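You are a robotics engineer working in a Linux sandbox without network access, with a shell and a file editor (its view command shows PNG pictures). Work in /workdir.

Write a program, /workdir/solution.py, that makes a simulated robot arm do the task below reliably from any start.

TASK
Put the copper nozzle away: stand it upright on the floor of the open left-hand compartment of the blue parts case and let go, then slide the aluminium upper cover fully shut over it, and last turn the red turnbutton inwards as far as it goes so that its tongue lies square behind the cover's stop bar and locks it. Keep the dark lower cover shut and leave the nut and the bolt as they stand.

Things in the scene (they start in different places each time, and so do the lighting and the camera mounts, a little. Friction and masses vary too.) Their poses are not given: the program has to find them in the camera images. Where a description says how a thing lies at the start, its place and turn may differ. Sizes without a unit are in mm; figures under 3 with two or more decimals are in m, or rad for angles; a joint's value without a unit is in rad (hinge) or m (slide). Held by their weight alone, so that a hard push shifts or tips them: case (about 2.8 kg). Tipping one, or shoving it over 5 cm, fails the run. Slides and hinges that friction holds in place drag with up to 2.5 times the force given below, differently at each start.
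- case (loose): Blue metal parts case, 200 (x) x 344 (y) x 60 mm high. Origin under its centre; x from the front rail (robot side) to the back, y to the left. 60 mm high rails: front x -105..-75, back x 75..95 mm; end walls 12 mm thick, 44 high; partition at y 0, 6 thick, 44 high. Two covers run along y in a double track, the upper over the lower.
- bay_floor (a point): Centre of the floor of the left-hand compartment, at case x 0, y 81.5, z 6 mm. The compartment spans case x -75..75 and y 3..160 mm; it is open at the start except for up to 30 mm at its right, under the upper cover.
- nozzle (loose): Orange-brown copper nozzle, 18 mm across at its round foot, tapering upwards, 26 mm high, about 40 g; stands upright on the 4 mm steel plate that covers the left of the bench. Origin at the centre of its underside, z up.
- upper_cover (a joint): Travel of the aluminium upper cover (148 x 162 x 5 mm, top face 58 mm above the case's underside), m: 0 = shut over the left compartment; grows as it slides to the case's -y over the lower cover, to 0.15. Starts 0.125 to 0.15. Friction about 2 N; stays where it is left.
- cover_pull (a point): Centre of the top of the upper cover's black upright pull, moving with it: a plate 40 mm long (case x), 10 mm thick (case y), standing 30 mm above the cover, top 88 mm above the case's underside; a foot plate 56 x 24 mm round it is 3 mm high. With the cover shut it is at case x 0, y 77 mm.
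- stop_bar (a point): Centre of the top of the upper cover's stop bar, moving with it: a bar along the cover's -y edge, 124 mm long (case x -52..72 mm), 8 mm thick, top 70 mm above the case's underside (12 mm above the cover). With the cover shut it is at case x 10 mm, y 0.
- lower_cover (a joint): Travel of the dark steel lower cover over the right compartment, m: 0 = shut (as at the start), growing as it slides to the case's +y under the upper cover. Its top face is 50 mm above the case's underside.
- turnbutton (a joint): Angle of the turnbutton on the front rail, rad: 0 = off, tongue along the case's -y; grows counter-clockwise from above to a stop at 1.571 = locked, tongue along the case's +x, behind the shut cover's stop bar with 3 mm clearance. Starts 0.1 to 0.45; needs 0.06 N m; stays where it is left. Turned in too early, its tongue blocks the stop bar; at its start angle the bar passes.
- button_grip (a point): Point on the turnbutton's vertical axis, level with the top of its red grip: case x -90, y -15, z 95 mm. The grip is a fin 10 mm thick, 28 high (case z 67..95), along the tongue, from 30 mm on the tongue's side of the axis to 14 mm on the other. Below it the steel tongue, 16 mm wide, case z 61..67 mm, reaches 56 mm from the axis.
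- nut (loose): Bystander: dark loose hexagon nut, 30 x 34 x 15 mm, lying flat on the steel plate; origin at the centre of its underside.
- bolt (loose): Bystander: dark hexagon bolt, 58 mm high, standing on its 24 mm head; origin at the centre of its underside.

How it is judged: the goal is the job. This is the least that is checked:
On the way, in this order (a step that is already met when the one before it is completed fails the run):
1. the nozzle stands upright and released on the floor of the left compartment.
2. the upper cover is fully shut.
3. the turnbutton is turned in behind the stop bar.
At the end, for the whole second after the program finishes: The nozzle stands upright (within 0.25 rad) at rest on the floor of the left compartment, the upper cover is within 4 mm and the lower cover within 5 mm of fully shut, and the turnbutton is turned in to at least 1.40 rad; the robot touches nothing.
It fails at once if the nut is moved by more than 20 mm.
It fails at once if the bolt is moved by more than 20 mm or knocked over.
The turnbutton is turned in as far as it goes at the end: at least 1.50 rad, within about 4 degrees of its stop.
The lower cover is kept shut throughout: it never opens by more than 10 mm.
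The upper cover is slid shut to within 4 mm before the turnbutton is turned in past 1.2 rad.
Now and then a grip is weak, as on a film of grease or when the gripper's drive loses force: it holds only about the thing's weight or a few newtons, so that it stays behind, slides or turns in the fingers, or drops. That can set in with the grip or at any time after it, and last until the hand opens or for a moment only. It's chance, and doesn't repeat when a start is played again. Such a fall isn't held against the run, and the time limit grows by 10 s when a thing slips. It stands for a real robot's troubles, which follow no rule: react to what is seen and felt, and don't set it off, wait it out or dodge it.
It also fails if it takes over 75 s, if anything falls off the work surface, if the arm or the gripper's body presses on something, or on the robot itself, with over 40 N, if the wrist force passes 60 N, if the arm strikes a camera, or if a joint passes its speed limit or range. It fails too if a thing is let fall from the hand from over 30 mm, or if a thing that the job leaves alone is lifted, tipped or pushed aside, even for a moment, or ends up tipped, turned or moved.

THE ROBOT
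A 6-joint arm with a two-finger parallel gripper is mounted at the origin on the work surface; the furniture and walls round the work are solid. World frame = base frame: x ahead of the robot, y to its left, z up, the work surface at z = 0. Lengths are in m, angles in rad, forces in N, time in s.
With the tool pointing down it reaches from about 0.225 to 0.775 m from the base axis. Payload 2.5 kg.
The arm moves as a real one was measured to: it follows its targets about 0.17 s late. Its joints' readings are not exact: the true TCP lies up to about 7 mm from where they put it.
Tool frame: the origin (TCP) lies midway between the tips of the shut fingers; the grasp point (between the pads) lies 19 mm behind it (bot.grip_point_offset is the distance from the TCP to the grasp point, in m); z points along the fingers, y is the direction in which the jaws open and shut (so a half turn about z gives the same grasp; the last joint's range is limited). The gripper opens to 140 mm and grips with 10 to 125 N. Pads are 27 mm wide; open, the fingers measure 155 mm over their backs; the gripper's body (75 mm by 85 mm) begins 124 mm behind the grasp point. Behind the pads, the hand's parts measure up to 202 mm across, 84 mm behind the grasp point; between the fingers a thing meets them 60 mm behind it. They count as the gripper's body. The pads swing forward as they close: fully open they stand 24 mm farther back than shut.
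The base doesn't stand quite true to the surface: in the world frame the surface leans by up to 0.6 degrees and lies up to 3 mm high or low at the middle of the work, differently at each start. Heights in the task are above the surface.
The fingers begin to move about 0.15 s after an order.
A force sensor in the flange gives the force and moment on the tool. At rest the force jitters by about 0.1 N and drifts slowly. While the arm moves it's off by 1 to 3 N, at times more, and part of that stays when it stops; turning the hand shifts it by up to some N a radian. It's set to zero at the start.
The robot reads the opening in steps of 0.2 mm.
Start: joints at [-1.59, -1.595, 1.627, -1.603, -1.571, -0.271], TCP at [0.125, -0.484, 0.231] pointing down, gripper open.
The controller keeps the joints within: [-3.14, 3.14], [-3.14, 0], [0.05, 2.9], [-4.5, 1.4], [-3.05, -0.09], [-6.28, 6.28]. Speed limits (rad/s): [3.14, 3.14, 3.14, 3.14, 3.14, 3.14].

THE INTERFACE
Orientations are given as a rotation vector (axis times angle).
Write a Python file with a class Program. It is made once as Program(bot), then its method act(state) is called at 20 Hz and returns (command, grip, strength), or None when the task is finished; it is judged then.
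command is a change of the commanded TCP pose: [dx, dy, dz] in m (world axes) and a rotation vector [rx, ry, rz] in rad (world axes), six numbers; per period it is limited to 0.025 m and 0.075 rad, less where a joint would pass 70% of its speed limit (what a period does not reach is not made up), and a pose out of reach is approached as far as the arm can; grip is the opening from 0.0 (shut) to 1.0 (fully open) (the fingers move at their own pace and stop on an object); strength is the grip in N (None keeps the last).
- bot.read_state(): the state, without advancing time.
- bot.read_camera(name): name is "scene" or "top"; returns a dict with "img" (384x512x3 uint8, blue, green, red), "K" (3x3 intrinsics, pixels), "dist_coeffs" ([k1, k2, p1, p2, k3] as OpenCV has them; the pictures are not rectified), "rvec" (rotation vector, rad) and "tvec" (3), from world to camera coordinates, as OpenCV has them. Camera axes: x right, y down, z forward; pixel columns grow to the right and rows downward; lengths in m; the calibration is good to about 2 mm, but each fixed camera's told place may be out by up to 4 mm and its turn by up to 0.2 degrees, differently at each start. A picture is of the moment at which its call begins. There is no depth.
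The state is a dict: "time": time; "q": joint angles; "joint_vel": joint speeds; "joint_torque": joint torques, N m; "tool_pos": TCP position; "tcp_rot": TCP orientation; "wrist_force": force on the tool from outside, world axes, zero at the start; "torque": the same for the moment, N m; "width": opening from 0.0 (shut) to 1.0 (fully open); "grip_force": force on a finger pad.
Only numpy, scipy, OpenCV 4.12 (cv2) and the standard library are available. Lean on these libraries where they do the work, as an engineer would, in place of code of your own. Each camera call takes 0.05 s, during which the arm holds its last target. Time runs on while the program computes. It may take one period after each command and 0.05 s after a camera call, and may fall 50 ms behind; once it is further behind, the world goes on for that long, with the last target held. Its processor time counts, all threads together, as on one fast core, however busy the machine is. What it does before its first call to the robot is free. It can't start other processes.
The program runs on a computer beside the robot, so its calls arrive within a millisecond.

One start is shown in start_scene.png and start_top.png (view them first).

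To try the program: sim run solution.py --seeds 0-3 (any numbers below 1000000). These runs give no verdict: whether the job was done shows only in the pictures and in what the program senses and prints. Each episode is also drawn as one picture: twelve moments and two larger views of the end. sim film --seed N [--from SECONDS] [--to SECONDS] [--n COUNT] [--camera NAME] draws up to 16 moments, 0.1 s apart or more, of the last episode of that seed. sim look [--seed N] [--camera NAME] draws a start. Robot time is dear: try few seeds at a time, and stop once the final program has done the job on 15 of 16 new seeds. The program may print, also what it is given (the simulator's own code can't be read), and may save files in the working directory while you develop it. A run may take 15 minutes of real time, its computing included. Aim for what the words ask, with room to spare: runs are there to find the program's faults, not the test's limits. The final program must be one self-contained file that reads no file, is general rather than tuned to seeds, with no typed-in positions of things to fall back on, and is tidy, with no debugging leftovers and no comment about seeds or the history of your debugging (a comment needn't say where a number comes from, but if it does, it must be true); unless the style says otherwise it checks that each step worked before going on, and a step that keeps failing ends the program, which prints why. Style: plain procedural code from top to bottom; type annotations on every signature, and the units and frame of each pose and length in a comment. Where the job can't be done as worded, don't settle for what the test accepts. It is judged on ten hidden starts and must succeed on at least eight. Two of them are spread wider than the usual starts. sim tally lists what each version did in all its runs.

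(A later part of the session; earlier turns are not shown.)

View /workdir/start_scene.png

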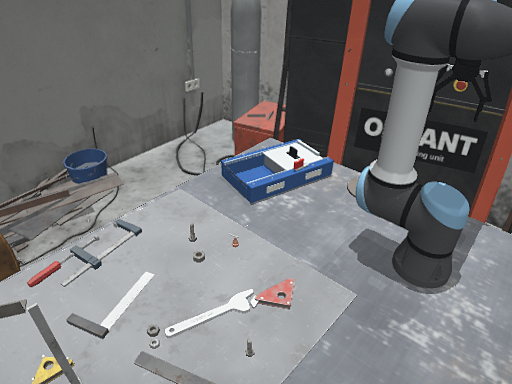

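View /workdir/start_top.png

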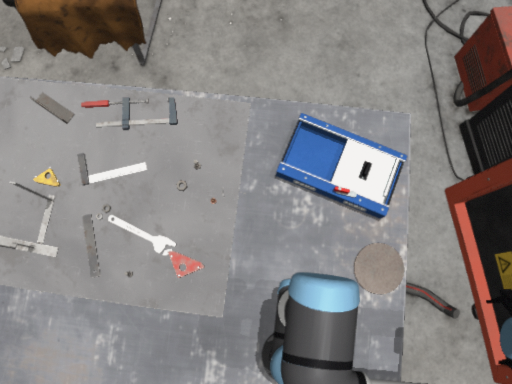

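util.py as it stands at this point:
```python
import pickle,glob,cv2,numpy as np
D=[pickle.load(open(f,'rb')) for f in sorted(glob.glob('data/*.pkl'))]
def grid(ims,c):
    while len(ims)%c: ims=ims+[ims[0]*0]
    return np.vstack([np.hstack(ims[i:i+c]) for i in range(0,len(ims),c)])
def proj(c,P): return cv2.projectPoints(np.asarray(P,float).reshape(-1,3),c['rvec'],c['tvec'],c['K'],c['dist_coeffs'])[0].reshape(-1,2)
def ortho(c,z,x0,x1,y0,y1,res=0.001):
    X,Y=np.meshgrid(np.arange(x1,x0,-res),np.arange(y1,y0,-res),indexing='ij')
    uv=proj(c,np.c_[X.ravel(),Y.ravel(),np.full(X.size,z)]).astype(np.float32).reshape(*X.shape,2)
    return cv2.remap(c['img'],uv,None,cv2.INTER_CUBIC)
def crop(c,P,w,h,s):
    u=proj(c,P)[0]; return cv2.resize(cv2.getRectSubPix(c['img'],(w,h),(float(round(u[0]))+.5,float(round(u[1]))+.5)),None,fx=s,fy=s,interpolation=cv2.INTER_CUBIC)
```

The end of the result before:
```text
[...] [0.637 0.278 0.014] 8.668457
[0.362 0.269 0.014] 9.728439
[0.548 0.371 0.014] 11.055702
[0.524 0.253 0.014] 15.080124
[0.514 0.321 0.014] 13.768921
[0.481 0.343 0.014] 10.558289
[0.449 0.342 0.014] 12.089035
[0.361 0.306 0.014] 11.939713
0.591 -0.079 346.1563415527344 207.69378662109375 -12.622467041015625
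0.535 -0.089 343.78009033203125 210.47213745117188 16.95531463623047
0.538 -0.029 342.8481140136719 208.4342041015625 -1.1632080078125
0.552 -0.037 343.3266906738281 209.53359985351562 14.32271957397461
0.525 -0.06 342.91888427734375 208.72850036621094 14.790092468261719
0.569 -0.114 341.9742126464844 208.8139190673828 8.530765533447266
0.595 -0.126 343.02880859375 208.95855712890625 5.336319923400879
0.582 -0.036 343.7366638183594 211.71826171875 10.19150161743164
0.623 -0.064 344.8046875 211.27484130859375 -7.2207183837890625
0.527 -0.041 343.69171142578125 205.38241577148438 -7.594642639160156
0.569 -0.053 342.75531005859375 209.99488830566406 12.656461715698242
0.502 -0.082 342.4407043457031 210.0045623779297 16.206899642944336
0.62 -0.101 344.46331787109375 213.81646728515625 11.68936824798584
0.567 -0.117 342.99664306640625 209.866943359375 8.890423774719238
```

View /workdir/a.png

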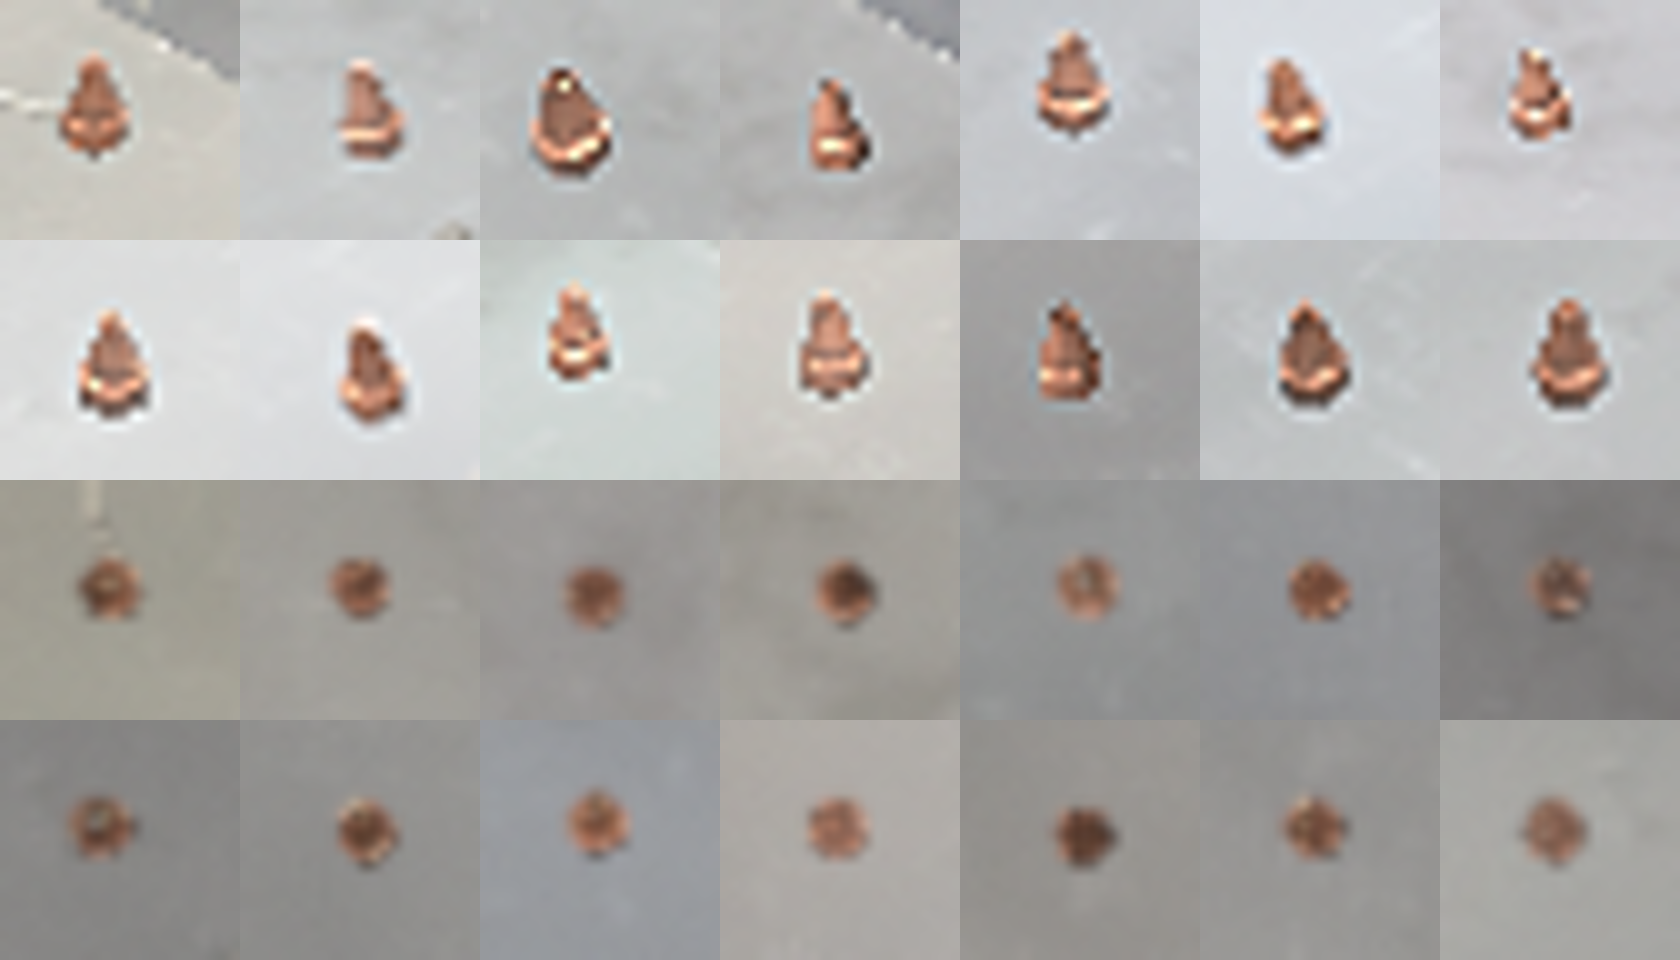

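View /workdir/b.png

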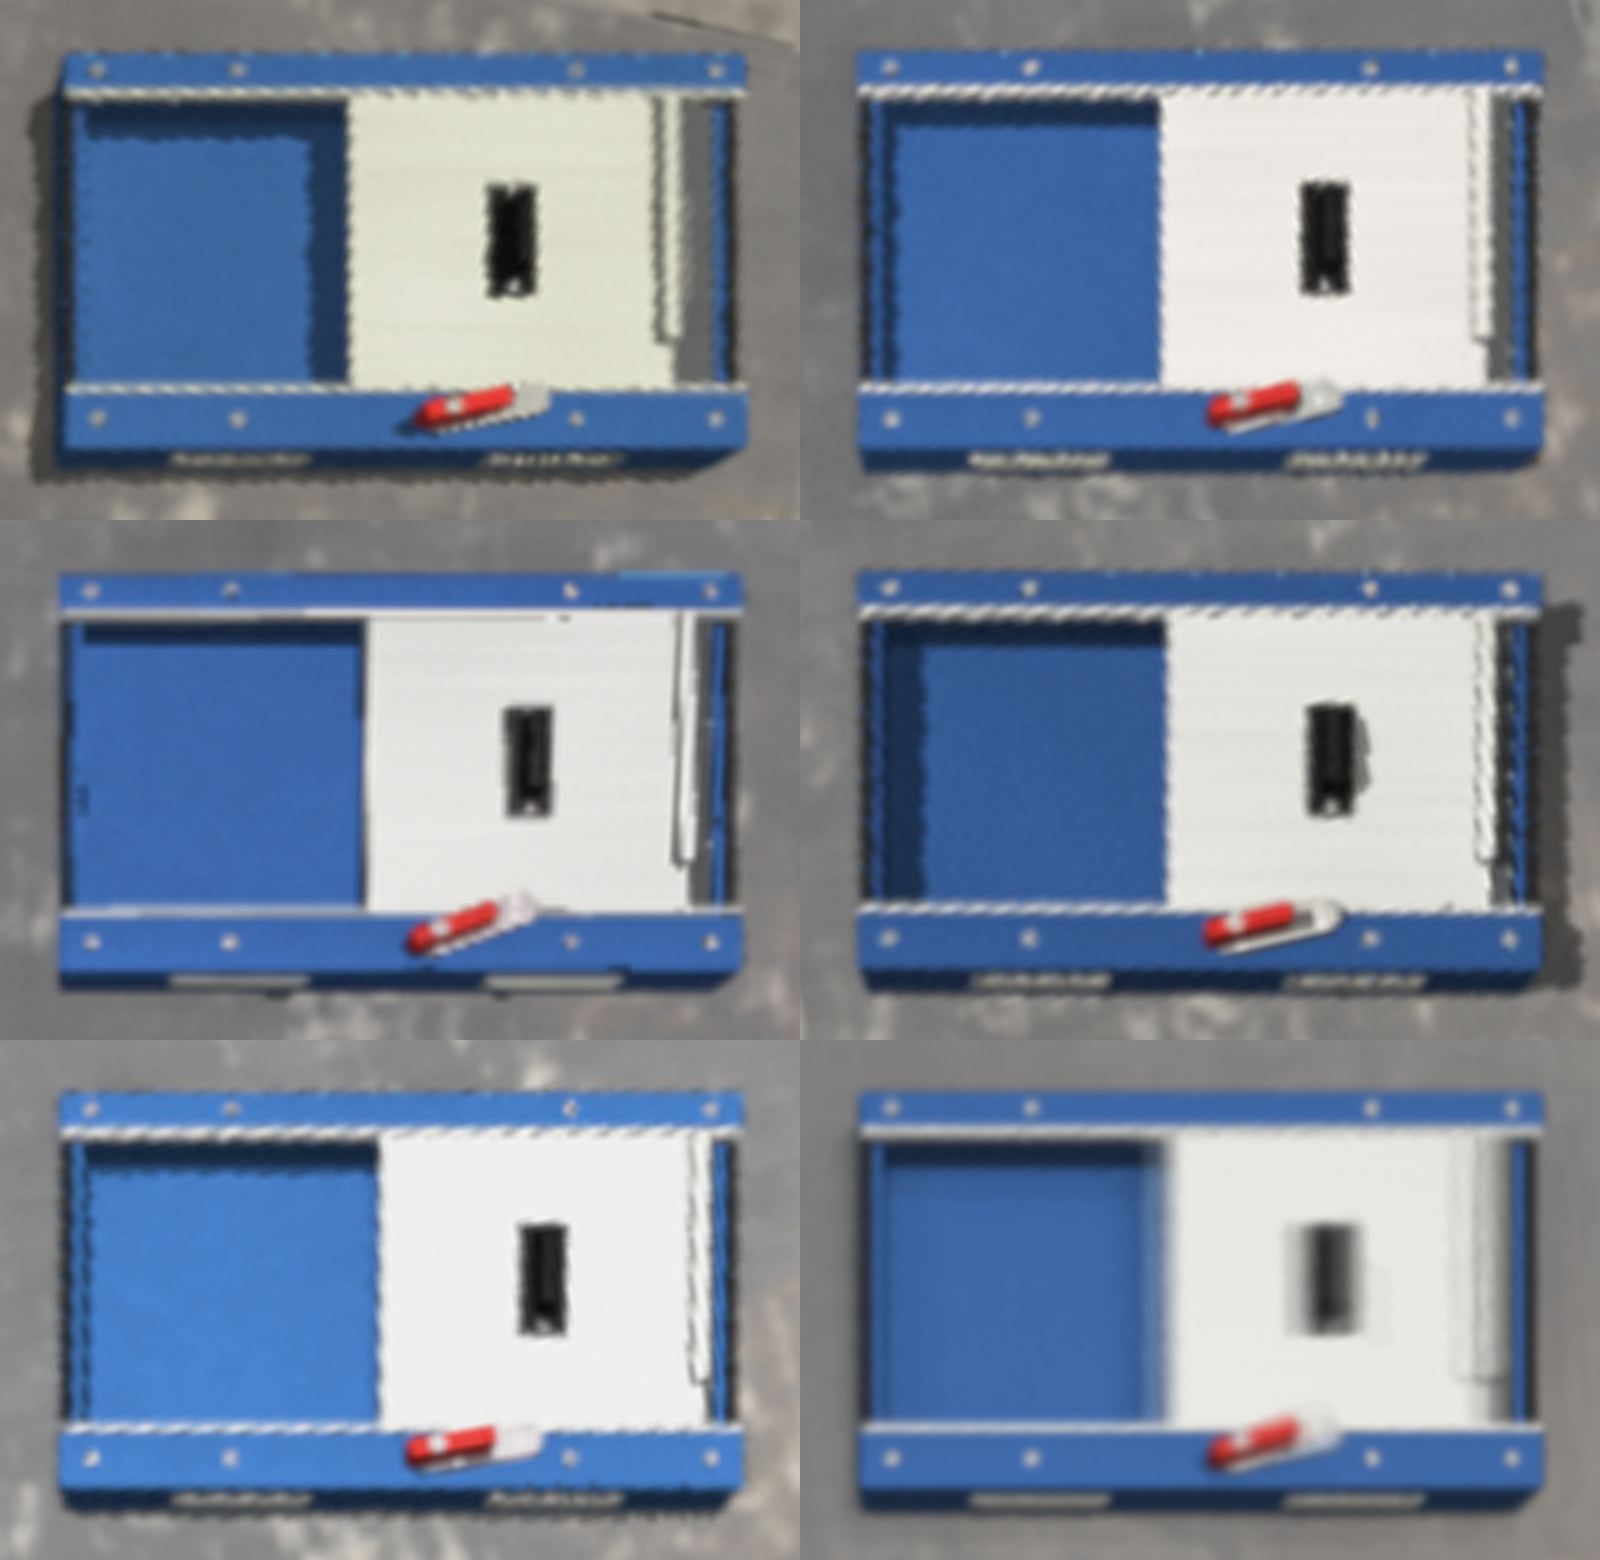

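```bash
cd /workdir; cat > p_vision.py <<'E'
"""Put the copper nozzle into the parts case, slide the cover shut and lock it with the turnbutton.

Units are m, rad, N and s throughout. Frames:
  world  the robot's base frame, z up from the work surface;
  case   origin under the case's centre, x from the front rail to the back, y to the left.
A hand pose is [x, y, z, yaw, lean]: the TCP in the world frame (m), the heading of the tool's
x axis about world z (rad; the jaws move at right angles to it), and the angle by which the hand
leans from the vertical towards that heading (rad).
A case pose is [x, y, yaw]: the case's origin in the world frame (m) and its heading (rad).
"""
from collections.abc import Callable, Generator
from dataclasses import dataclass
from typing import Any

import cv2
import numpy as np
from scipy import ndimage
from scipy.spatial.transform import Rotation

Array = np.ndarray
Camera = dict[str, Any]
Command = tuple[Array, float, float]
Steps = Generator[Command, None, Any]

# The case: lengths in m, points in the case frame.
RAIL_TOP = 0.060
COVER_TOP = 0.058
FLOOR_TOP = 0.006
RIVETS = np.array([[x, y] for x in (-0.090, 0.085) for y in (-0.155, -0.085, 0.085, 0.155)])
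SHUT_EDGE_Y = 0.158                           # the upper cover's leading edge when shut
SHUT_PULL_Y = 0.077                           # the middle of the pull when shut
PULL_THICKNESS = 0.010
BUTTON_AXIS = np.array([-0.090, -0.015])
FIN = np.array([[along, across, z] for along in (-0.014, 0.030)   # corners, from the button's axis
                for across in (-0.005, 0.005) for z in (0.067, 0.095)])
LOCKED = np.pi / 2                            # rad, the turnbutton at its stop

# The nozzle: lengths in m.
PLATE_TOP = 0.004                             # above the work surface
NOZZLE_RINGS = ((0.0, 0.009), (0.006, 0.009), (0.026, 0.0025))    # (height, radius) of its outline
NOZZLE_MIDDLE = 0.010                         # from its underside to the middle of its outline
NOZZLE_DROOP = 0.3                            # rad, of its axis below level when it lies on its side

PIXEL = 0.001                                 # m per pixel of a plan view


class Failed(Exception):
    """A step that cannot be completed; the message says why."""


@dataclass
class Nozzle:
    middle: Array            # m, world frame
    heading: float | None    # rad, world frame, from foot to tip when it lies; None when it stands


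# ---------------------------------------------------------------- geometry

def unit(heading: float) -> Array:
    """Level unit vector at a heading (rad) about z."""
    return np.array([np.cos(heading), np.sin(heading), 0.0])


def to_world(frame: Array, points: Array) -> Array:
    """Points (m) in a level frame [x, y, yaw], such as the case's, as world points (m)."""
    turn = Rotation.from_euler("z", frame[2]).as_matrix()
    return np.asarray(points) @ turn.T + [frame[0], frame[1], 0.0]


def to_frame(frame: Array, point: Array) -> Array:
    """A world point (m) in a level frame [x, y, yaw]."""
    return Rotation.from_euler("z", -frame[2]).apply(point - [frame[0], frame[1], 0.0])


def project(cam: Camera, points: Array) -> Array:
    """Pixels (column, row) of world points (m)."""
    seen = np.reshape(points, (-1, 3)) @ cv2.Rodrigues(cam["rvec"])[0].T + cam["tvec"]
    flat = seen[:, :2] / seen[:, 2:]
    k1, k2, _, _, k3 = cam["dist_coeffs"]
    r2 = np.sum(flat ** 2, axis=1, keepdims=True)
    return flat * (1 + r2 * (k1 + r2 * (k2 + r2 * k3))) * np.diag(cam["K"])[:2] + cam["K"][:2, 2]


def sight_point(cam: Camera, pixel: Array, z: float) -> Array:
    """World point (m) at height z (m) on a pixel's line of sight."""
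    turn = cv2.Rodrigues(cam["rvec"])[0]
    eye = -turn.T @ cam["tvec"]
    flat = cv2.undistortPoints(np.reshape(pixel, (1, 1, 2)).astype(float), cam["K"], cam["dist_coeffs"])
    ray = turn.T @ np.append(flat, 1.0)
    return eye + ray * (z - eye[2]) / ray[2]


def plan_view(cam: Camera, frame: Array, xs: Array, ys: Array, z: float) -> Array:
    """The picture resampled on the plane at height z (m): rows are xs, columns ys (m, in frame)."""
    grid = np.stack(np.broadcast_arrays(xs[:, None], ys[None, :], z), axis=-1)
    pixels = project(cam, to_world(frame, grid.reshape(-1, 3))).reshape(len(xs), len(ys), 2)
    return cv2.remap(cam["img"], pixels.astype(np.float32), None, cv2.INTER_CUBIC).astype(np.float32)


def outline(pixels: Array, shape: tuple[int, int]) -> Array:
    """Coverage (0..1) of each pixel of a small picture by the convex hull of some pixel positions."""
    fine = np.zeros((shape[0] * 8, shape[1] * 8), np.uint8)
    hull = cv2.convexHull(np.round((pixels + 0.5) * 8 - 0.5).astype(np.int32))
    cv2.fillConvexPoly(fine, hull, 255)
    return cv2.resize(fine, shape[::-1], interpolation=cv2.INTER_AREA).astype(np.float32) / 255


def likeness(a: Array, b: Array) -> float:
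    """Normalised correlation of two pictures of one size."""
    return float(np.sum(a * b) / (np.linalg.norm(a) * np.linalg.norm(b) + 1e-9))


# ---------------------------------------------------------------- seeing the case

def find_case(top: Camera) -> Array:
    """Case pose: roughly from its blue outline, then exactly from the rivets on its rails."""
    step = 0.003
    xs, ys = np.arange(0.2, 0.9, step), np.arange(-0.6, 0.6, step)    # m, world: the arm's reach
    view = plan_view(top, np.zeros(3), xs, ys, RAIL_TOP)
    blue = ((view[..., 0] - view[..., 1]) / (view.sum(axis=2) + 30) > 0.10).astype(np.uint8)
    blue = cv2.morphologyEx(blue, cv2.MORPH_CLOSE, np.ones((7, 7), np.uint8))
    contours = cv2.findContours(blue, cv2.RETR_EXTERNAL, cv2.CHAIN_APPROX_SIMPLE)[0]
    for contour in sorted(contours, key=cv2.contourArea, reverse=True)[:3]:
        corners = cv2.boxPoints(cv2.minAreaRect(contour))[:, ::-1] * step + [xs[0], ys[0]]
        short = min(np.diff(corners[:3], axis=0), key=np.linalg.norm)
        middle = corners.mean(axis=0)
        short = short if short @ middle > 0 else -short               # the front rail faces the robot
        yaw = np.arctan2(short[1], short[0])
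        case = fit_rivets(top, np.append(middle + 0.008 * unit(yaw)[:2], yaw))
        if case is not None:
            return case
    raise Failed("the case is not to be seen")


def fit_rivets(top: Camera, guess: Array) -> Array | None:
    """Case pose near a guessed one from the rivets, or None if too few of them show."""
    xs, ys = np.arange(-0.125, 0.125, PIXEL), np.arange(-0.195, 0.195, PIXEL)    # m, case frame
    red = plan_view(top, guess, xs, ys, RAIL_TOP)[..., 2]
    disc = cv2.getStructuringElement(cv2.MORPH_ELLIPSE, (13, 13))
    ring = np.pad(disc, 2).astype(np.float32)
    ring = cv2.dilate(ring, np.ones((3, 3), np.uint8)) - ring
    spots = cv2.GaussianBlur(red, (0, 0), 1.5) - cv2.filter2D(red, -1, ring / ring.sum())
    nominal = np.round((RIVETS - [xs[0], ys[0]]) / PIXEL).astype(int)
    reach = 14                                                        # pixels
    windows = np.array([spots[r - reach:r + reach + 1, c - reach:c + reach + 1] for r, c in nominal])
    shared = np.median(ndimage.maximum_filter(windows, (1, 5, 5)), axis=0)
    row, col = np.unravel_index(ndimage.uniform_filter(shared, 5).argmax(), shared.shape)
    model, seen = [], []
    for rivet, (r, c) in zip(RIVETS, nominal + [row - reach, col - reach]):
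        patch = spots[r - 5:r + 6, c - 5:c + 6]
        if patch.size and patch.max() > 15:
            centre = np.array(ndimage.center_of_mass(np.maximum(patch - patch.max() / 2, 0)))
            model.append(rivet)
            seen.append((centre + [r - 5, c - 5]) * PIXEL + [xs[0], ys[0]])
    if len(seen) < 5:
        return None
    fit, inliers = cv2.estimateAffinePartial2D(np.array(model), np.array(seen), ransacReprojThreshold=0.002)
    if fit is None or inliers.sum() < 5:
        return None
    origin = to_world(guess, np.append(fit[:, 2], 0.0))
    return np.append(origin[:2], guess[2] + np.arctan2(fit[1, 0], fit[0, 0]))


def cover_travel(top: Camera, case: Array) -> float:
    """How far (m) the upper cover stands open, from its bright leading edge."""
    xs, ys = np.arange(-0.06, 0.06, 0.002), np.arange(-0.02, 0.17, PIXEL / 4)    # m, case frame
    red = np.percentile(plan_view(top, case, xs, ys, COVER_TOP)[..., 2], 60, axis=0)
    bright = np.flatnonzero(red > (red.max() + red.min()) / 2)
    return float(SHUT_EDGE_Y - ys[bright[-1]])


def button_angle(top: Camera, case: Array) -> float:
    """The turnbutton's angle (rad): the one at which its fin's outline best covers the red pixels."""
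    axis = to_world(case, np.append(BUTTON_AXIS, 0.0))
    corner = np.round(project(top, axis + [0, 0, 0.08])[0]).astype(int) - 16     # pixels
    patch = top["img"][corner[1]:corner[1] + 33, corner[0]:corner[0] + 33].astype(np.float32)
    red = np.clip(((patch[..., 2] - patch[..., 1]) / (patch.sum(axis=2) + 30) - 0.05) / 0.25, 0, 1)
    angles = np.arange(-0.2, LOCKED + 0.3, 0.02)
    scores = []
    for angle in angles:
        fin = to_world(np.append(axis[:2], case[2] + angle - np.pi / 2), FIN)
        scores.append(likeness(outline(project(top, fin) - corner, red.shape), red))
    if max(scores) < 0.6:
        raise Failed("the turnbutton is not to be seen")
    return float(angles[np.argmax(scores)])


# ---------------------------------------------------------------- seeing the nozzle

def copper_spots(cam: Camera) -> list[tuple[Array, Array, float]]:
    """Small copper-coloured spots as (centre pixel, coverage of a patch centred on it, strength)."""
    img = cam["img"].astype(np.float32)
    around = cv2.medianBlur(cam["img"], 21).astype(np.float32)
    warmth = (img[..., 2] - img[..., 1]) / (img.sum(axis=2) + 30)
    ground = (around[..., 2] - around[..., 1]) / (around.sum(axis=2) + 30)
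    smooth = cv2.GaussianBlur(warmth, (0, 0), 0.8)
    labels, _ = ndimage.label((smooth > 0.035) & (smooth - ground > 0.035))
    spots = []
    for label, box in enumerate(ndimage.find_objects(labels), 1):
        inside = labels[box] == label
        if inside.sum() < 8 or max(inside.shape) > 20:
            continue
        blue, green, red = img[box][inside].mean(axis=0)
        if green - blue < -0.5 * (red - green) or warmth[box][inside].mean() > 0.2:    # red, not copper
            continue
        rows, cols = (slice(max(side.start - 3, 0), side.stop + 3) for side in box)
        near = ndimage.binary_dilation(labels[rows, cols] == label, iterations=2)
        excess = (warmth - ground)[rows, cols] * near
        cover = np.clip(excess / np.percentile(excess[labels[rows, cols] == label], 60), 0, 1)
        centre = np.array(ndimage.center_of_mass(cover))[::-1]
        patch = cv2.getRectSubPix(np.pad(cover, 12).astype(np.float32), (21, 21), tuple(centre + 12))
        spots.append((centre + [cols.start, rows.start], patch, float(warmth[box][inside].mean())))
    return spots


def nozzle_outline(cam: Camera, nozzle: Nozzle) -> tuple[Array, Array]:
    """How the nozzle would look: (centre pixel, coverage of a patch centred on it)."""
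    around = np.linspace(0, 2 * np.pi, 16, endpoint=False)
    body = np.array([[r * np.cos(a), r * np.sin(a), h - NOZZLE_MIDDLE] for h, r in NOZZLE_RINGS for a in around])
    if nozzle.heading is not None:
        body = Rotation.from_euler("yz", [np.pi / 2 + NOZZLE_DROOP, nozzle.heading]).apply(body)
    pixels = project(cam, body + nozzle.middle)
    moments = cv2.moments(cv2.convexHull(pixels.astype(np.float32)))
    centre = np.array([moments["m10"], moments["m01"]]) / moments["m00"]
    return centre, outline(pixels - centre + 10, (21, 21))
E
cat > t2.py <<'E'
from util import D,grid
from p_vision import *
import time
for d in D:
    t=time.process_time();c=find_case(d['top']);t1=time.process_time()-t
    print(np.round(c,4),np.round(fit_rivets(d['top2'],c+[.005,-.004,.01])-c,4),round(cover_travel(d['top'],c),4),round(button_angle(d['top'],c),2),round(t1,2))
    S={}
    for n in('top','scene'):
        S[n]=[(sight_point(d[n],s[0],.014),s[2],s[1].sum()) for s in copper_spots(d[n])]
        S[n]=[s for s in S[n] if .2<np.hypot(*s[0][:2])<.85 and s[0][0]>.1]
        print('    ',n,[(np.round(s[0][:2],4).tolist(),round(s[1],3),round(float(s[2]))) for s in S[n]])
E
python3 t2.py
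```

```text
[ 0.6024 -0.0799  0.2195] [-0.  0. -0.] 0.1292 0.26 0.22
     top [([0.4238, 0.2366], 0.089, 27), ([0.3422, -0.6093], 0.072, 76), ([0.2322, -0.623], 0.077, 36), ([0.2043, -0.5785], 0.088, 13), ([0.1697, -0.5906], 0.078, 17), ([0.1008, -0.6103], 0.14, 31)]
     scene [([0.7686, -0.1222], 0.196, 58), ([0.4266, 0.2366], 0.102, 41), ([0.4694, 0.4272], 0.066, 28), ([0.2201, 0.3452], 0.189, 22), ([0.2374, 0.3724], 0.113, 12)]
[ 0.5458 -0.0928 -0.2944] [ 0.     -0.      0.0001] 0.1375 0.22 0.16
     top [([0.6098, 0.3206], 0.092, 25), ([0.3405, -0.6004], 0.07, 49), ([0.2527, -0.6154], 0.068, 17)]
     scene [([0.7711, -0.3132], 0.192, 101), ([0.7657, -0.1416], 0.136, 54), ([0.6051, 0.3176], 0.082, 38), ([0.2219, 0.284], 0.123, 120), ([0.1958, 0.3223], 0.104, 66), ([0.2157, 0.341], 0.16, 24)]
[ 0.5481 -0.0287  0.02  ] [-0.      0.      0.0001] 0.1405 0.36 0.18
     top [([0.435, 0.4767], 0.088, 28), ([0.3402, -0.6081], 0.071, 49), ([0.2442, -0.6304], 0.071, 32), ([0.2233, -0.5843], 0.082, 15), ([0.1863, -0.5958], 0.103, 10)]
     scene [([0.7783, -0.1431], 0.159, 55), ([0.5913, 0.2716], 0.055, 19), ([0.4366, 0.4836], 0.097, 53), ([0.2182, 0.347], 0.171, 26), ([0.2343, 0.3729], 0.109, 12), ([0.1914, 0.3489], 0.074, 15)]
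[ 0.5624 -0.0391 -0.2518] [ 0. -0.  0.] 0.1412 0.28 0.16
     top [([0.6297, 0.2422], 0.094, 25), ([0.3401, -0.6031], 0.073, 49), ([0.2464, -0.6243], 0.074, 32), ([0.2208, -0.5788], 0.102, 14)]
     scene [([0.6209, 0.2491], 0.105, 33), ([0.2217, 0.2947], 0.146, 121), ([0.1946, 0.3361], 0.111, 81), ([0.2156, 0.3501], 0.189, 29), ([0.2332, 0.3768], 0.107, 12), ([0.2079, 0.3631], 0.109, 12)]
[ 0.5359 -0.0633 -0.2575] [-0.  0. -0.] 0.1472 0.12 0.17
     top [([0.3361, -0.6037], 0.066, 49), ([0.3319, 0.2582], 0.076, 31), ([0.2339, -0.6221], 0.065, 17), ([0.2013, -0.584], 0.066, 11)]
     scene [([0.7714, -0.128], 0.14, 45), ([0.5088, -0.1586], 0.192, 69), ([0.1346, -0.3773], 0.067, 35), ([0.338, 0.2552], 0.09, 42), ([0.2262, 0.2834], 0.124, 119), ([0.2108, 0.353], 0.099, 12)]
[ 0.5804 -0.1163 -0.1476] [-0.  0. -0.] 0.1367 0.4 0.18
     top [([0.5928, 0.3819], 0.102, 26), ([0.3452, -0.6346], 0.075, 27), ([0.3334, -0.6012], 0.076, 52), ([0.2445, -0.6209], 0.075, 41)]
     scene [([0.7748, -0.297], 0.199, 126), ([0.7771, -0.1237], 0.176, 53), ([0.5991, 0.3846], 0.101, 34), ([0.2288, 0.2867], 0.111, 112), ([0.2226, 0.3447], 0.137, 22), ([0.2374, 0.3683], 0.086, 17)]
[ 0.6065 -0.1278 -0.0913] [ 0.     -0.     -0.0001] 0.1297 0.42 0.16
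     top [([0.64, 0.2772], 0.075, 28), ([0.5343, -0.1544], 0.191, 57), ([0.5251, -0.4507], 0.171, 46), ([0.3513, -0.6509], 0.075, 29), ([0.2169, -0.5911], 0.147, 20), ([0.1811, -0.6034], 0.142, 26)]
     scene [([0.7756, -0.3355], 0.174, 23), ([0.7873, -0.1308], 0.19, 34), ([0.5822, -0.2394], 0.188, 41), ([0.1366, -0.3739], 0.066, 34), ([0.6449, 0.2779], 0.097, 33), ([0.2239, 0.3413], 0.153, 27), ([0.2417, 0.3681], 0.088, 12)]
[ 0.5935 -0.0385 -0.1753] [ 0. -0.  0.] 0.1402 0.46 0.17
     top [([0.3474, -0.613], 0.068, 94), ([0.364, 0.2721], 0.076, 31), ([0.2385, -0.622], 0.071, 40), ([0.2305, -0.5724], 0.05, 18)]
     scene [([0.76, -0.3033], 0.168, 81), ([0.7649, -0.1433], 0.116, 60), ([0.5608, -0.1288], 0.185, 56), ([0.36, 0.2735], 0.086, 43), ([0.2218, 0.2891], 0.115, 122), ([0.1941, 0.3288], 0.094, 69), ([0.216, 0.3453], 0.144, 23)]
[ 0.6356 -0.0634  0.1259] [ 0.  0. -0.] 0.1417 0.26 0.2
     top [([0.5496, 0.3691], 0.087, 28), ([0.3378, -0.6051], 0.068, 48), ([0.2488, -0.6292], 0.067, 39), ([0.2289, -0.5805], 0.082, 16), ([0.1887, -0.5929], 0.087, 11)]
     scene [([0.6968, -0.3081], 0.193, 12), ([0.5397, 0.3742], 0.099, 38), ([0.2224, 0.2905], 0.119, 112), ([0.1946, 0.3311], 0.098, 71), ([0.2157, 0.3468], 0.151, 22), ([0.2329, 0.3738], 0.076, 13)]
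[ 0.5367 -0.0415  0.1326] [ 0. -0. -0.] 0.1387 0.32 0.2
     top [([0.6082, -0.586], 0.189, 31), ([0.5265, 0.2525], 0.093, 29), ([0.3375, -0.6149], 0.082, 69), ([0.2411, -0.6241], 0.083, 34)]
     scene [([0.7807, -0.1484], 0.136, 48), ([0.5166, -0.1652], 0.175, 37), ([0.5327, 0.2534], 0.103, 34), ([0.2286, 0.2858], 0.118, 118), ([0.2222, 0.3439], 0.157, 23), ([0.2391, 0.3701], 0.093, 14)]
[ 0.5796 -0.0563 -0.2202] [ 0.     -0.      0.0001] 0.1275 0.46 0.2
     top [([0.5146, 0.3204], 0.089, 28), ([0.3416, -0.6207], 0.075, 90), ([0.2403, -0.6253], 0.075, 32), ([0.22, -0.5788], 0.09, 13), ([0.178, -0.5923], 0.082, 15)]
     scene [([0.7746, -0.3109], 0.189, 100), ([0.772, -0.1399], 0.136, 53), ([0.5167, 0.3196], 0.092, 43), ([0.227, 0.2859], 0.13, 117), ([0.1996, 0.3244], 0.112, 63), ([0.2212, 0.343], 0.171, 22), ([0.238, 0.3703], 0.096, 10)]
[ 0.5132 -0.0856 -0.2838] [-0.     -0.      0.0001] 0.1445 0.34 0.19
     top [([0.6017, -0.5792], 0.153, 19), ([0.4809, 0.3412], 0.09, 25), ([0.331, -0.6019], 0.067, 52), ([0.2297, -0.6229], 0.064, 16)]
     scene [([0.4147, 0.2568], 0.065, 22), ([0.4815, 0.3466], 0.115, 41), ([0.2138, 0.3468], 0.18, 33), ([0.2297, 0.3733], 0.106, 12)]
[ 0.6323 -0.1047 -0.2037] [ 0.     -0.      0.0001] 0.1472 0.3 0.18
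     top [([0.4497, 0.3436], 0.085, 27), ([0.3434, -0.6448], 0.069, 41), ([0.3354, -0.6068], 0.066, 51), ([0.2441, -0.6279], 0.064, 35)]
     scene [([0.8195, -0.1813], 0.122, 46), ([0.6104, -0.2128], 0.155, 59), ([0.449, 0.3415], 0.103, 45), ([0.488, 0.4049], 0.064, 24), ([0.217, 0.3446], 0.178, 25), ([0.2339, 0.3705], 0.101, 12)]
[ 0.5772 -0.1193 -0.157 ] [-0.      0.      0.0001] 0.145 0.3 0.18
     top [([0.3412, -0.6051], 0.071, 35), ([0.3609, 0.3065], 0.081, 29), ([0.2109, -0.5871], 0.116, 23)]
     scene [([0.7728, -0.1351], 0.17, 57), ([0.3575, 0.3063], 0.097, 48), ([0.2175, 0.3424], 0.173, 26), ([0.2351, 0.3698], 0.109, 10)]
```

```bash
cd /workdir; python3 - <<'E'
s=open('p_vision.py').read()
a=s.index("    seen = np.reshape(points");b=s.index("def sight_point")
s=s[:a]+'''    points = np.asarray(points, float).reshape(-1, 3)
    return cv2.projectPoints(points, cam["rvec"], cam["tvec"], cam["K"], cam["dist_coeffs"])[0][:, 0]


'''+s[b:]
s=s.replace("from scipy import ndimage\n","from scipy import ndimage, optimize\n")
s+='''

def find_nozzle(cams: tuple[Camera, Camera], case: Array) -> Nozzle | None:
    """The copper spot on which both cameras agree, and whether it stands or which way it lies."""
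    best, best_score = None, 0.8
    spots = [copper_spots(cam) for cam in cams]
    for top_spot in spots[0]:
        rough = sight_point(cams[0], top_spot[0], PLATE_TOP + NOZZLE_MIDDLE)
        if rough[0] < 0.1 or not 0.2 < np.hypot(*rough[:2]) < 0.85:
            continue
        for scene_spot in spots[1]:
            if np.linalg.norm(project(cams[1], rough) - scene_spot[0]) > 9:    # pixels
                continue
            for heading in [None, *np.arange(0, 2 * np.pi, np.pi / 18)]:
                looks = [nozzle_outline(cam, Nozzle(rough, heading)) for cam in cams]
                score = np.mean([likeness(look[1], spot[1]) for look, spot in zip(looks, (top_spot, scene_spot))])
                if score > best_score:
                    pixels = [spot[0] + project(cam, rough)[0] - look[0]
                              for cam, look, spot in zip(cams, looks, (top_spot, scene_spot))]
                    best, best_score = (rough, heading, pixels), score
    if best is None:
        return None
    rough, heading, pixels = best

    def misfit(point: Array) -> Array:
        errors = [project(cam, point)[0] - pixel for cam, pixel in zip(cams, pixels)]
        return np.append(errors, (point[2] - rough[2]) / 0.002)

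    print("nozzle", best_score, heading)
    return Nozzle(optimize.least_squares(misfit, rough, x_scale=0.001).x, heading)
'''
open('p_vision.py','w').write(s)
E
cat > t3.py <<'E'
from util import D,grid
from p_vision import *
import time
for d in D:
    t=time.process_time();c=find_case(d['top']);t1=time.process_time()-t
    print(find_nozzle((d['top'],d['scene']),c),t1,time.process_time()-t-t1)
E
python3 t3.py
cat > p_exp.py <<'E'

PERIOD=0.05
@dataclass
class Arm:
    bot: Any
    state: dict
    pose: Array
    opening: float = 0.14
    strength: float = 20.0
    tag: str = ""

def turn_of(pose): return Rotation.from_euler("xyz",[np.pi,pose[4],pose[3]])
def step(arm,pose):
    d=np.append(pose[:3]-arm.pose[:3],(turn_of(pose)*turn_of(arm.pose).inv()).as_rotvec())
    arm.pose=np.array(pose)
    yield d,arm.opening/0.14,arm.strength
def wait(arm,t):
    for _ in range(round(t/PERIOD)): yield from step(arm,arm.pose)
def move(arm,goal,speed=0.3,polar=False):
    a,b=arm.pose.copy(),np.array(goal,float)
    T=max(np.linalg.norm(b[:3]-a[:3])/speed,np.abs(b[3:]-a[3:]).max()/0.9,0.3);n=int(np.ceil(T/PERIOD))
    if polar:
        for p in(a,b):p[:2]=np.hypot(*p[:2]),np.arctan2(p[1],p[0])
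    for i in range(1,n+1):
        p=a+(b-a)*(1-np.cos(np.pi*i/n))/2
        if polar:p[:2]=p[0]*unit(p[1])[:2]
        yield from step(arm,p)
def creep(arm,d,dist,v,F):
    f0=arm.state['wrist_force'].copy()
    for i in range(int(dist/v/PERIOD)):
        yield from step(arm,arm.pose+np.r_[d*v*PERIOD,0,0])
        if (f0-arm.state['wrist_force'])@d>F: return arm.state['tool_pos'].copy()
def near(y,ref): return ref+(y-ref+np.pi/2)%np.pi-np.pi/2
def job(arm):
    cams=(arm.bot.read_camera('top'),arm.bot.read_camera('scene'))
    case=find_case(cams[0]);nz=find_nozzle(cams,case);tr=cover_travel(cams[0],case);an=button_angle(cams[0],case)
    print(case,nz,tr,an)
    x,y,_=nz.middle;dn=np.array([0,0,-1.])
    arm.opening=.056;arm.tag='go'
    yield from move(arm,[x,y,.13,0,0],.35,True)
    yield from move(arm,[x,y,.016,0,0],.15);yield from wait(arm,.4);arm.tag='touch'
    h=yield from creep(arm,dn,.035,.008,4)
    yield from wait(arm,.4)
    yield from move(arm,[x,y,h[2]+.004,0,0]);arm.tag='grip';arm.opening=0
    yield from wait(arm,1.2);arm.tag='carry'
    yield from move(arm,[x,y,.1,0,0],.15)
    p=to_world(case,[0,.09,.1])
    yield from move(arm,[*p,case[2],0],.25)
    yield from move(arm,[*p[:2],h[2]+.012,case[2],0],.15);yield from wait(arm,.4);arm.tag='place'
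    h=yield from creep(arm,dn,.035,.008,4)
    yield from wait(arm,.4)
    yield from move(arm,[*p[:2],h[2]+.0005,case[2],0]);arm.opening=.05;arm.tag='rel'
    yield from wait(arm,.8)
    dz=h[2]-.007
    yield from move(arm,[*p[:2],.13,case[2],0],.15)
    arm.tag='pull';yaw=case[2]+np.pi/2
    p=to_world(case,[0,SHUT_PULL_Y-tr,.13])
    yield from move(arm,[*p,yaw,0])
    yield from move(arm,[*p[:2],.072+dz,yaw,0],.15) if False else wait(arm,0)
E

```

```text
nozzle 0.9802407026290894 None
Nozzle(middle=array([0.42605866, 0.23653498, 0.01454081]), heading=None) 0.580893729 0.22876207100000023
nozzle 0.9737545251846313 None
Nozzle(middle=array([0.60926988, 0.31854785, 0.01427202]), heading=None) 0.45421919200000005 0.22444137099999972
nozzle 0.9776038527488708 None
Nozzle(middle=array([0.4380595 , 0.48088361, 0.01371734]), heading=None) 0.37063532200000004 0.22856523200000023
nozzle 0.974561482667923 None
Nozzle(middle=array([0.62966388, 0.24365419, 0.01295044]), heading=None) 0.3553368880000001 0.23738721500000004
nozzle 0.9809205830097198 None
Nozzle(middle=array([0.33512258, 0.25718902, 0.01531137]), heading=None) 0.37252420699999966 0.22330108999999965
nozzle 0.9730326533317566 None
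Nozzle(middle=array([0.5972918 , 0.38388747, 0.01444134]), heading=None) 0.38599189099999975 0.25724188700000017
nozzle 0.9794606566429138 None
Nozzle(middle=array([0.64361323, 0.27789288, 0.01443412]), heading=None) 0.507221554 0.2063779910000001
nozzle 0.9794944226741791 None
Nozzle(middle=array([0.36337529, 0.27195789, 0.01391423]), heading=None) 0.3702522339999996 0.23222681400000056
nozzle 0.9764919281005859 None
Nozzle(middle=array([0.54806173, 0.3703149 , 0.01296971]), heading=None) 0.42070267400000017 0.2008114299999999
nozzle 0.9761280119419098 None
Nozzle(middle=array([0.5304867 , 0.25332696, 0.01454011]), heading=None) 0.36902953299999997 0.23456210800000044
nozzle 0.9878785014152527 None
Nozzle(middle=array([0.516645  , 0.32020366, 0.01458897]), heading=None) 0.3651994719999996 0.2516040110000013
nozzle 0.9725070595741272 None
Nozzle(middle=array([0.48341782, 0.343649  , 0.01371284]), heading=None) 0.4032067219999984 0.2312071530000015
nozzle 0.9855851531028748 None
Nozzle(middle=array([0.45032205, 0.34232806, 0.01464801]), heading=None) 0.36984086599999877 0.2413281350000016
nozzle 0.9809613823890686 None
Nozzle(middle=array([0.36017994, 0.30583303, 0.01424703]), heading=None) 0.35459839800000026 0.24343486799999958
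```

```bash
cd /workdir; python3 - <<'E'
s=open('p_exp.py').read()
s=s[:s.index("    arm.tag='pull'")]+'''    arm.tag='pull';yaw=case[2]-np.pi/2;arm.opening=0
    p=to_world(case,[0,SHUT_PULL_Y-tr-.035,.13]);u=unit(case[2]+np.pi/2)
    yield from move(arm,[*p,yaw,0])
    yield from move(arm,[*p[:2],.070+dz,yaw,0],.15);yield from wait(arm,.4);arm.tag='push'
    yield from creep(arm,u,tr+.0165-.014,.06,14);yield from wait(arm,.3);arm.tag='push2'
    h=yield from creep(arm,u,.035,.008,8)
    print('shut at',to_frame(case,h))
    yield from wait(arm,.3)
    dy=to_frame(case,h)[1]-.0585
    yield from move(arm,arm.pose-np.r_[u*.01,0,0]);arm.tag='tobutton'
    yield from move(arm,arm.pose+[0,0,.05,0,0],.15);arm.opening=.04
    p=to_world(case,[-.09,-.015+dy,.12]);yaw=case[2]-np.pi/2+an
    yield from move(arm,[*p,yaw,0])
    yield from move(arm,[*p[:2],.074+dz,yaw,0],.1);yield from wait(arm,.4);arm.tag='close'
    f0=arm.state['wrist_force'].copy()
    def give():
        f=arm.state['wrist_force']-f0;f[2]=0;n=np.linalg.norm(f)
        return np.r_[f/max(n,1e-6)*min(max(n-1,0)*.0006,.01)*PERIOD,0,0]
    for i in range(50):
        arm.opening=max(arm.opening-.001,0)
        yield from step(arm,arm.pose+give())
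    arm.tag='turn'
    for i in range(int((LOCKED-an+.12)/.02)):
        yield from step(arm,arm.pose+give()+[0,0,0,.02,0])
    yield from wait(arm,.5);arm.opening=.04;arm.tag='open'
    yield from wait(arm,.8)
    yield from move(arm,arm.pose+[0,0,.08,0,0],.15)
    yield from move(arm,[.3,-.38,.2,-.9,0],.35,True);yield from wait(arm,.3)
    cams=(arm.bot.read_camera('top'),arm.bot.read_camera('scene'))
    c2=find_case(cams[0]);print(c2-case,cover_travel(cams[0],c2),button_angle(cams[0],c2))
class Program:
    def __init__(s,bot):
        st=bot.read_state();R=Rotation.from_rotvec(st['tcp_rot']).as_matrix()
        s.arm=Arm(bot,st,np.r_[st['tool_pos'],np.arctan2(R[1,0],R[0,0]),0]);s.g=job(s.arm);s.log=[]
    def act(s,st):
        s.arm.state=st;c=next(s.g,None);s.log.append((s.arm.tag,st,s.arm.pose.copy(),s.arm.opening))
        if c is None:
            import pickle;pickle.dump(s.log,open('log.pkl','wb'))
        return c
'''
open('p_exp.py','w').write(s)
E
cat p_vision.py p_exp.py > exp.py; sim run exp.py --seeds 3
cat > show.py <<'E'
import pickle,sys,numpy as np
from scipy.spatial.transform import Rotation
np.set_printoptions(precision=1,suppress=True,linewidth=200,floatmode='fixed')
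for i,(tag,st,p,o) in enumerate(pickle.load(open(sys.argv[1],'rb'))):
    if tag in sys.argv[3:] and i%int(sys.argv[2])==0:
        R=Rotation.from_rotvec(st['tcp_rot']).as_matrix()
        print(f"{st['time']:.2f}",tag,st['tool_pos']*1e3,(p[:3]-st['tool_pos'])*1e3,f"y{np.arctan2(R[1,0],R[0,0]):.3f}",'F',st['wrist_force'],f"Tz{st['torque'][2]:.2f} w{st['width']*140:.1f}/{o*1e3:.0f} g{st['grip_force']:.1f}")
E
python3 show.py log.pkl 2 touch grip place rel push push2 close turn open
```

```text
seed 3: stopped at 12.39 s: the force at the wrist passed 60 N (12.39 s, 0.12 s of it while the program computed)
  peaks (forces smoothed over 0.04 s; joint_speed as a share of its limit): {'wrist_N': 65.49, 'joint_speed': 0.3}
  printed:
    nozzle 0.9778367578983307 None
    [ 0.54805368 -0.02869724  0.0199162 ] Nozzle(middle=array([0.43803329, 0.48088316, 0.0137251 ]), heading=None) 0.14049999999999996 0.3399999999999997
seed 3 drawn, picture: /workdir/pics/film_15_3.png
1 run
Traceback (most recent call last):
  File "/workdir/show.py", line 4, in <module>
    for i,(tag,st,p,o) in enumerate(pickle.load(open(sys.argv[1],'rb'))):
                                                ~~~~^^^^^^^^^^^^^^^^^^
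FileNotFoundError: [Errno 2] No such file or directory: 'log.pkl'
```

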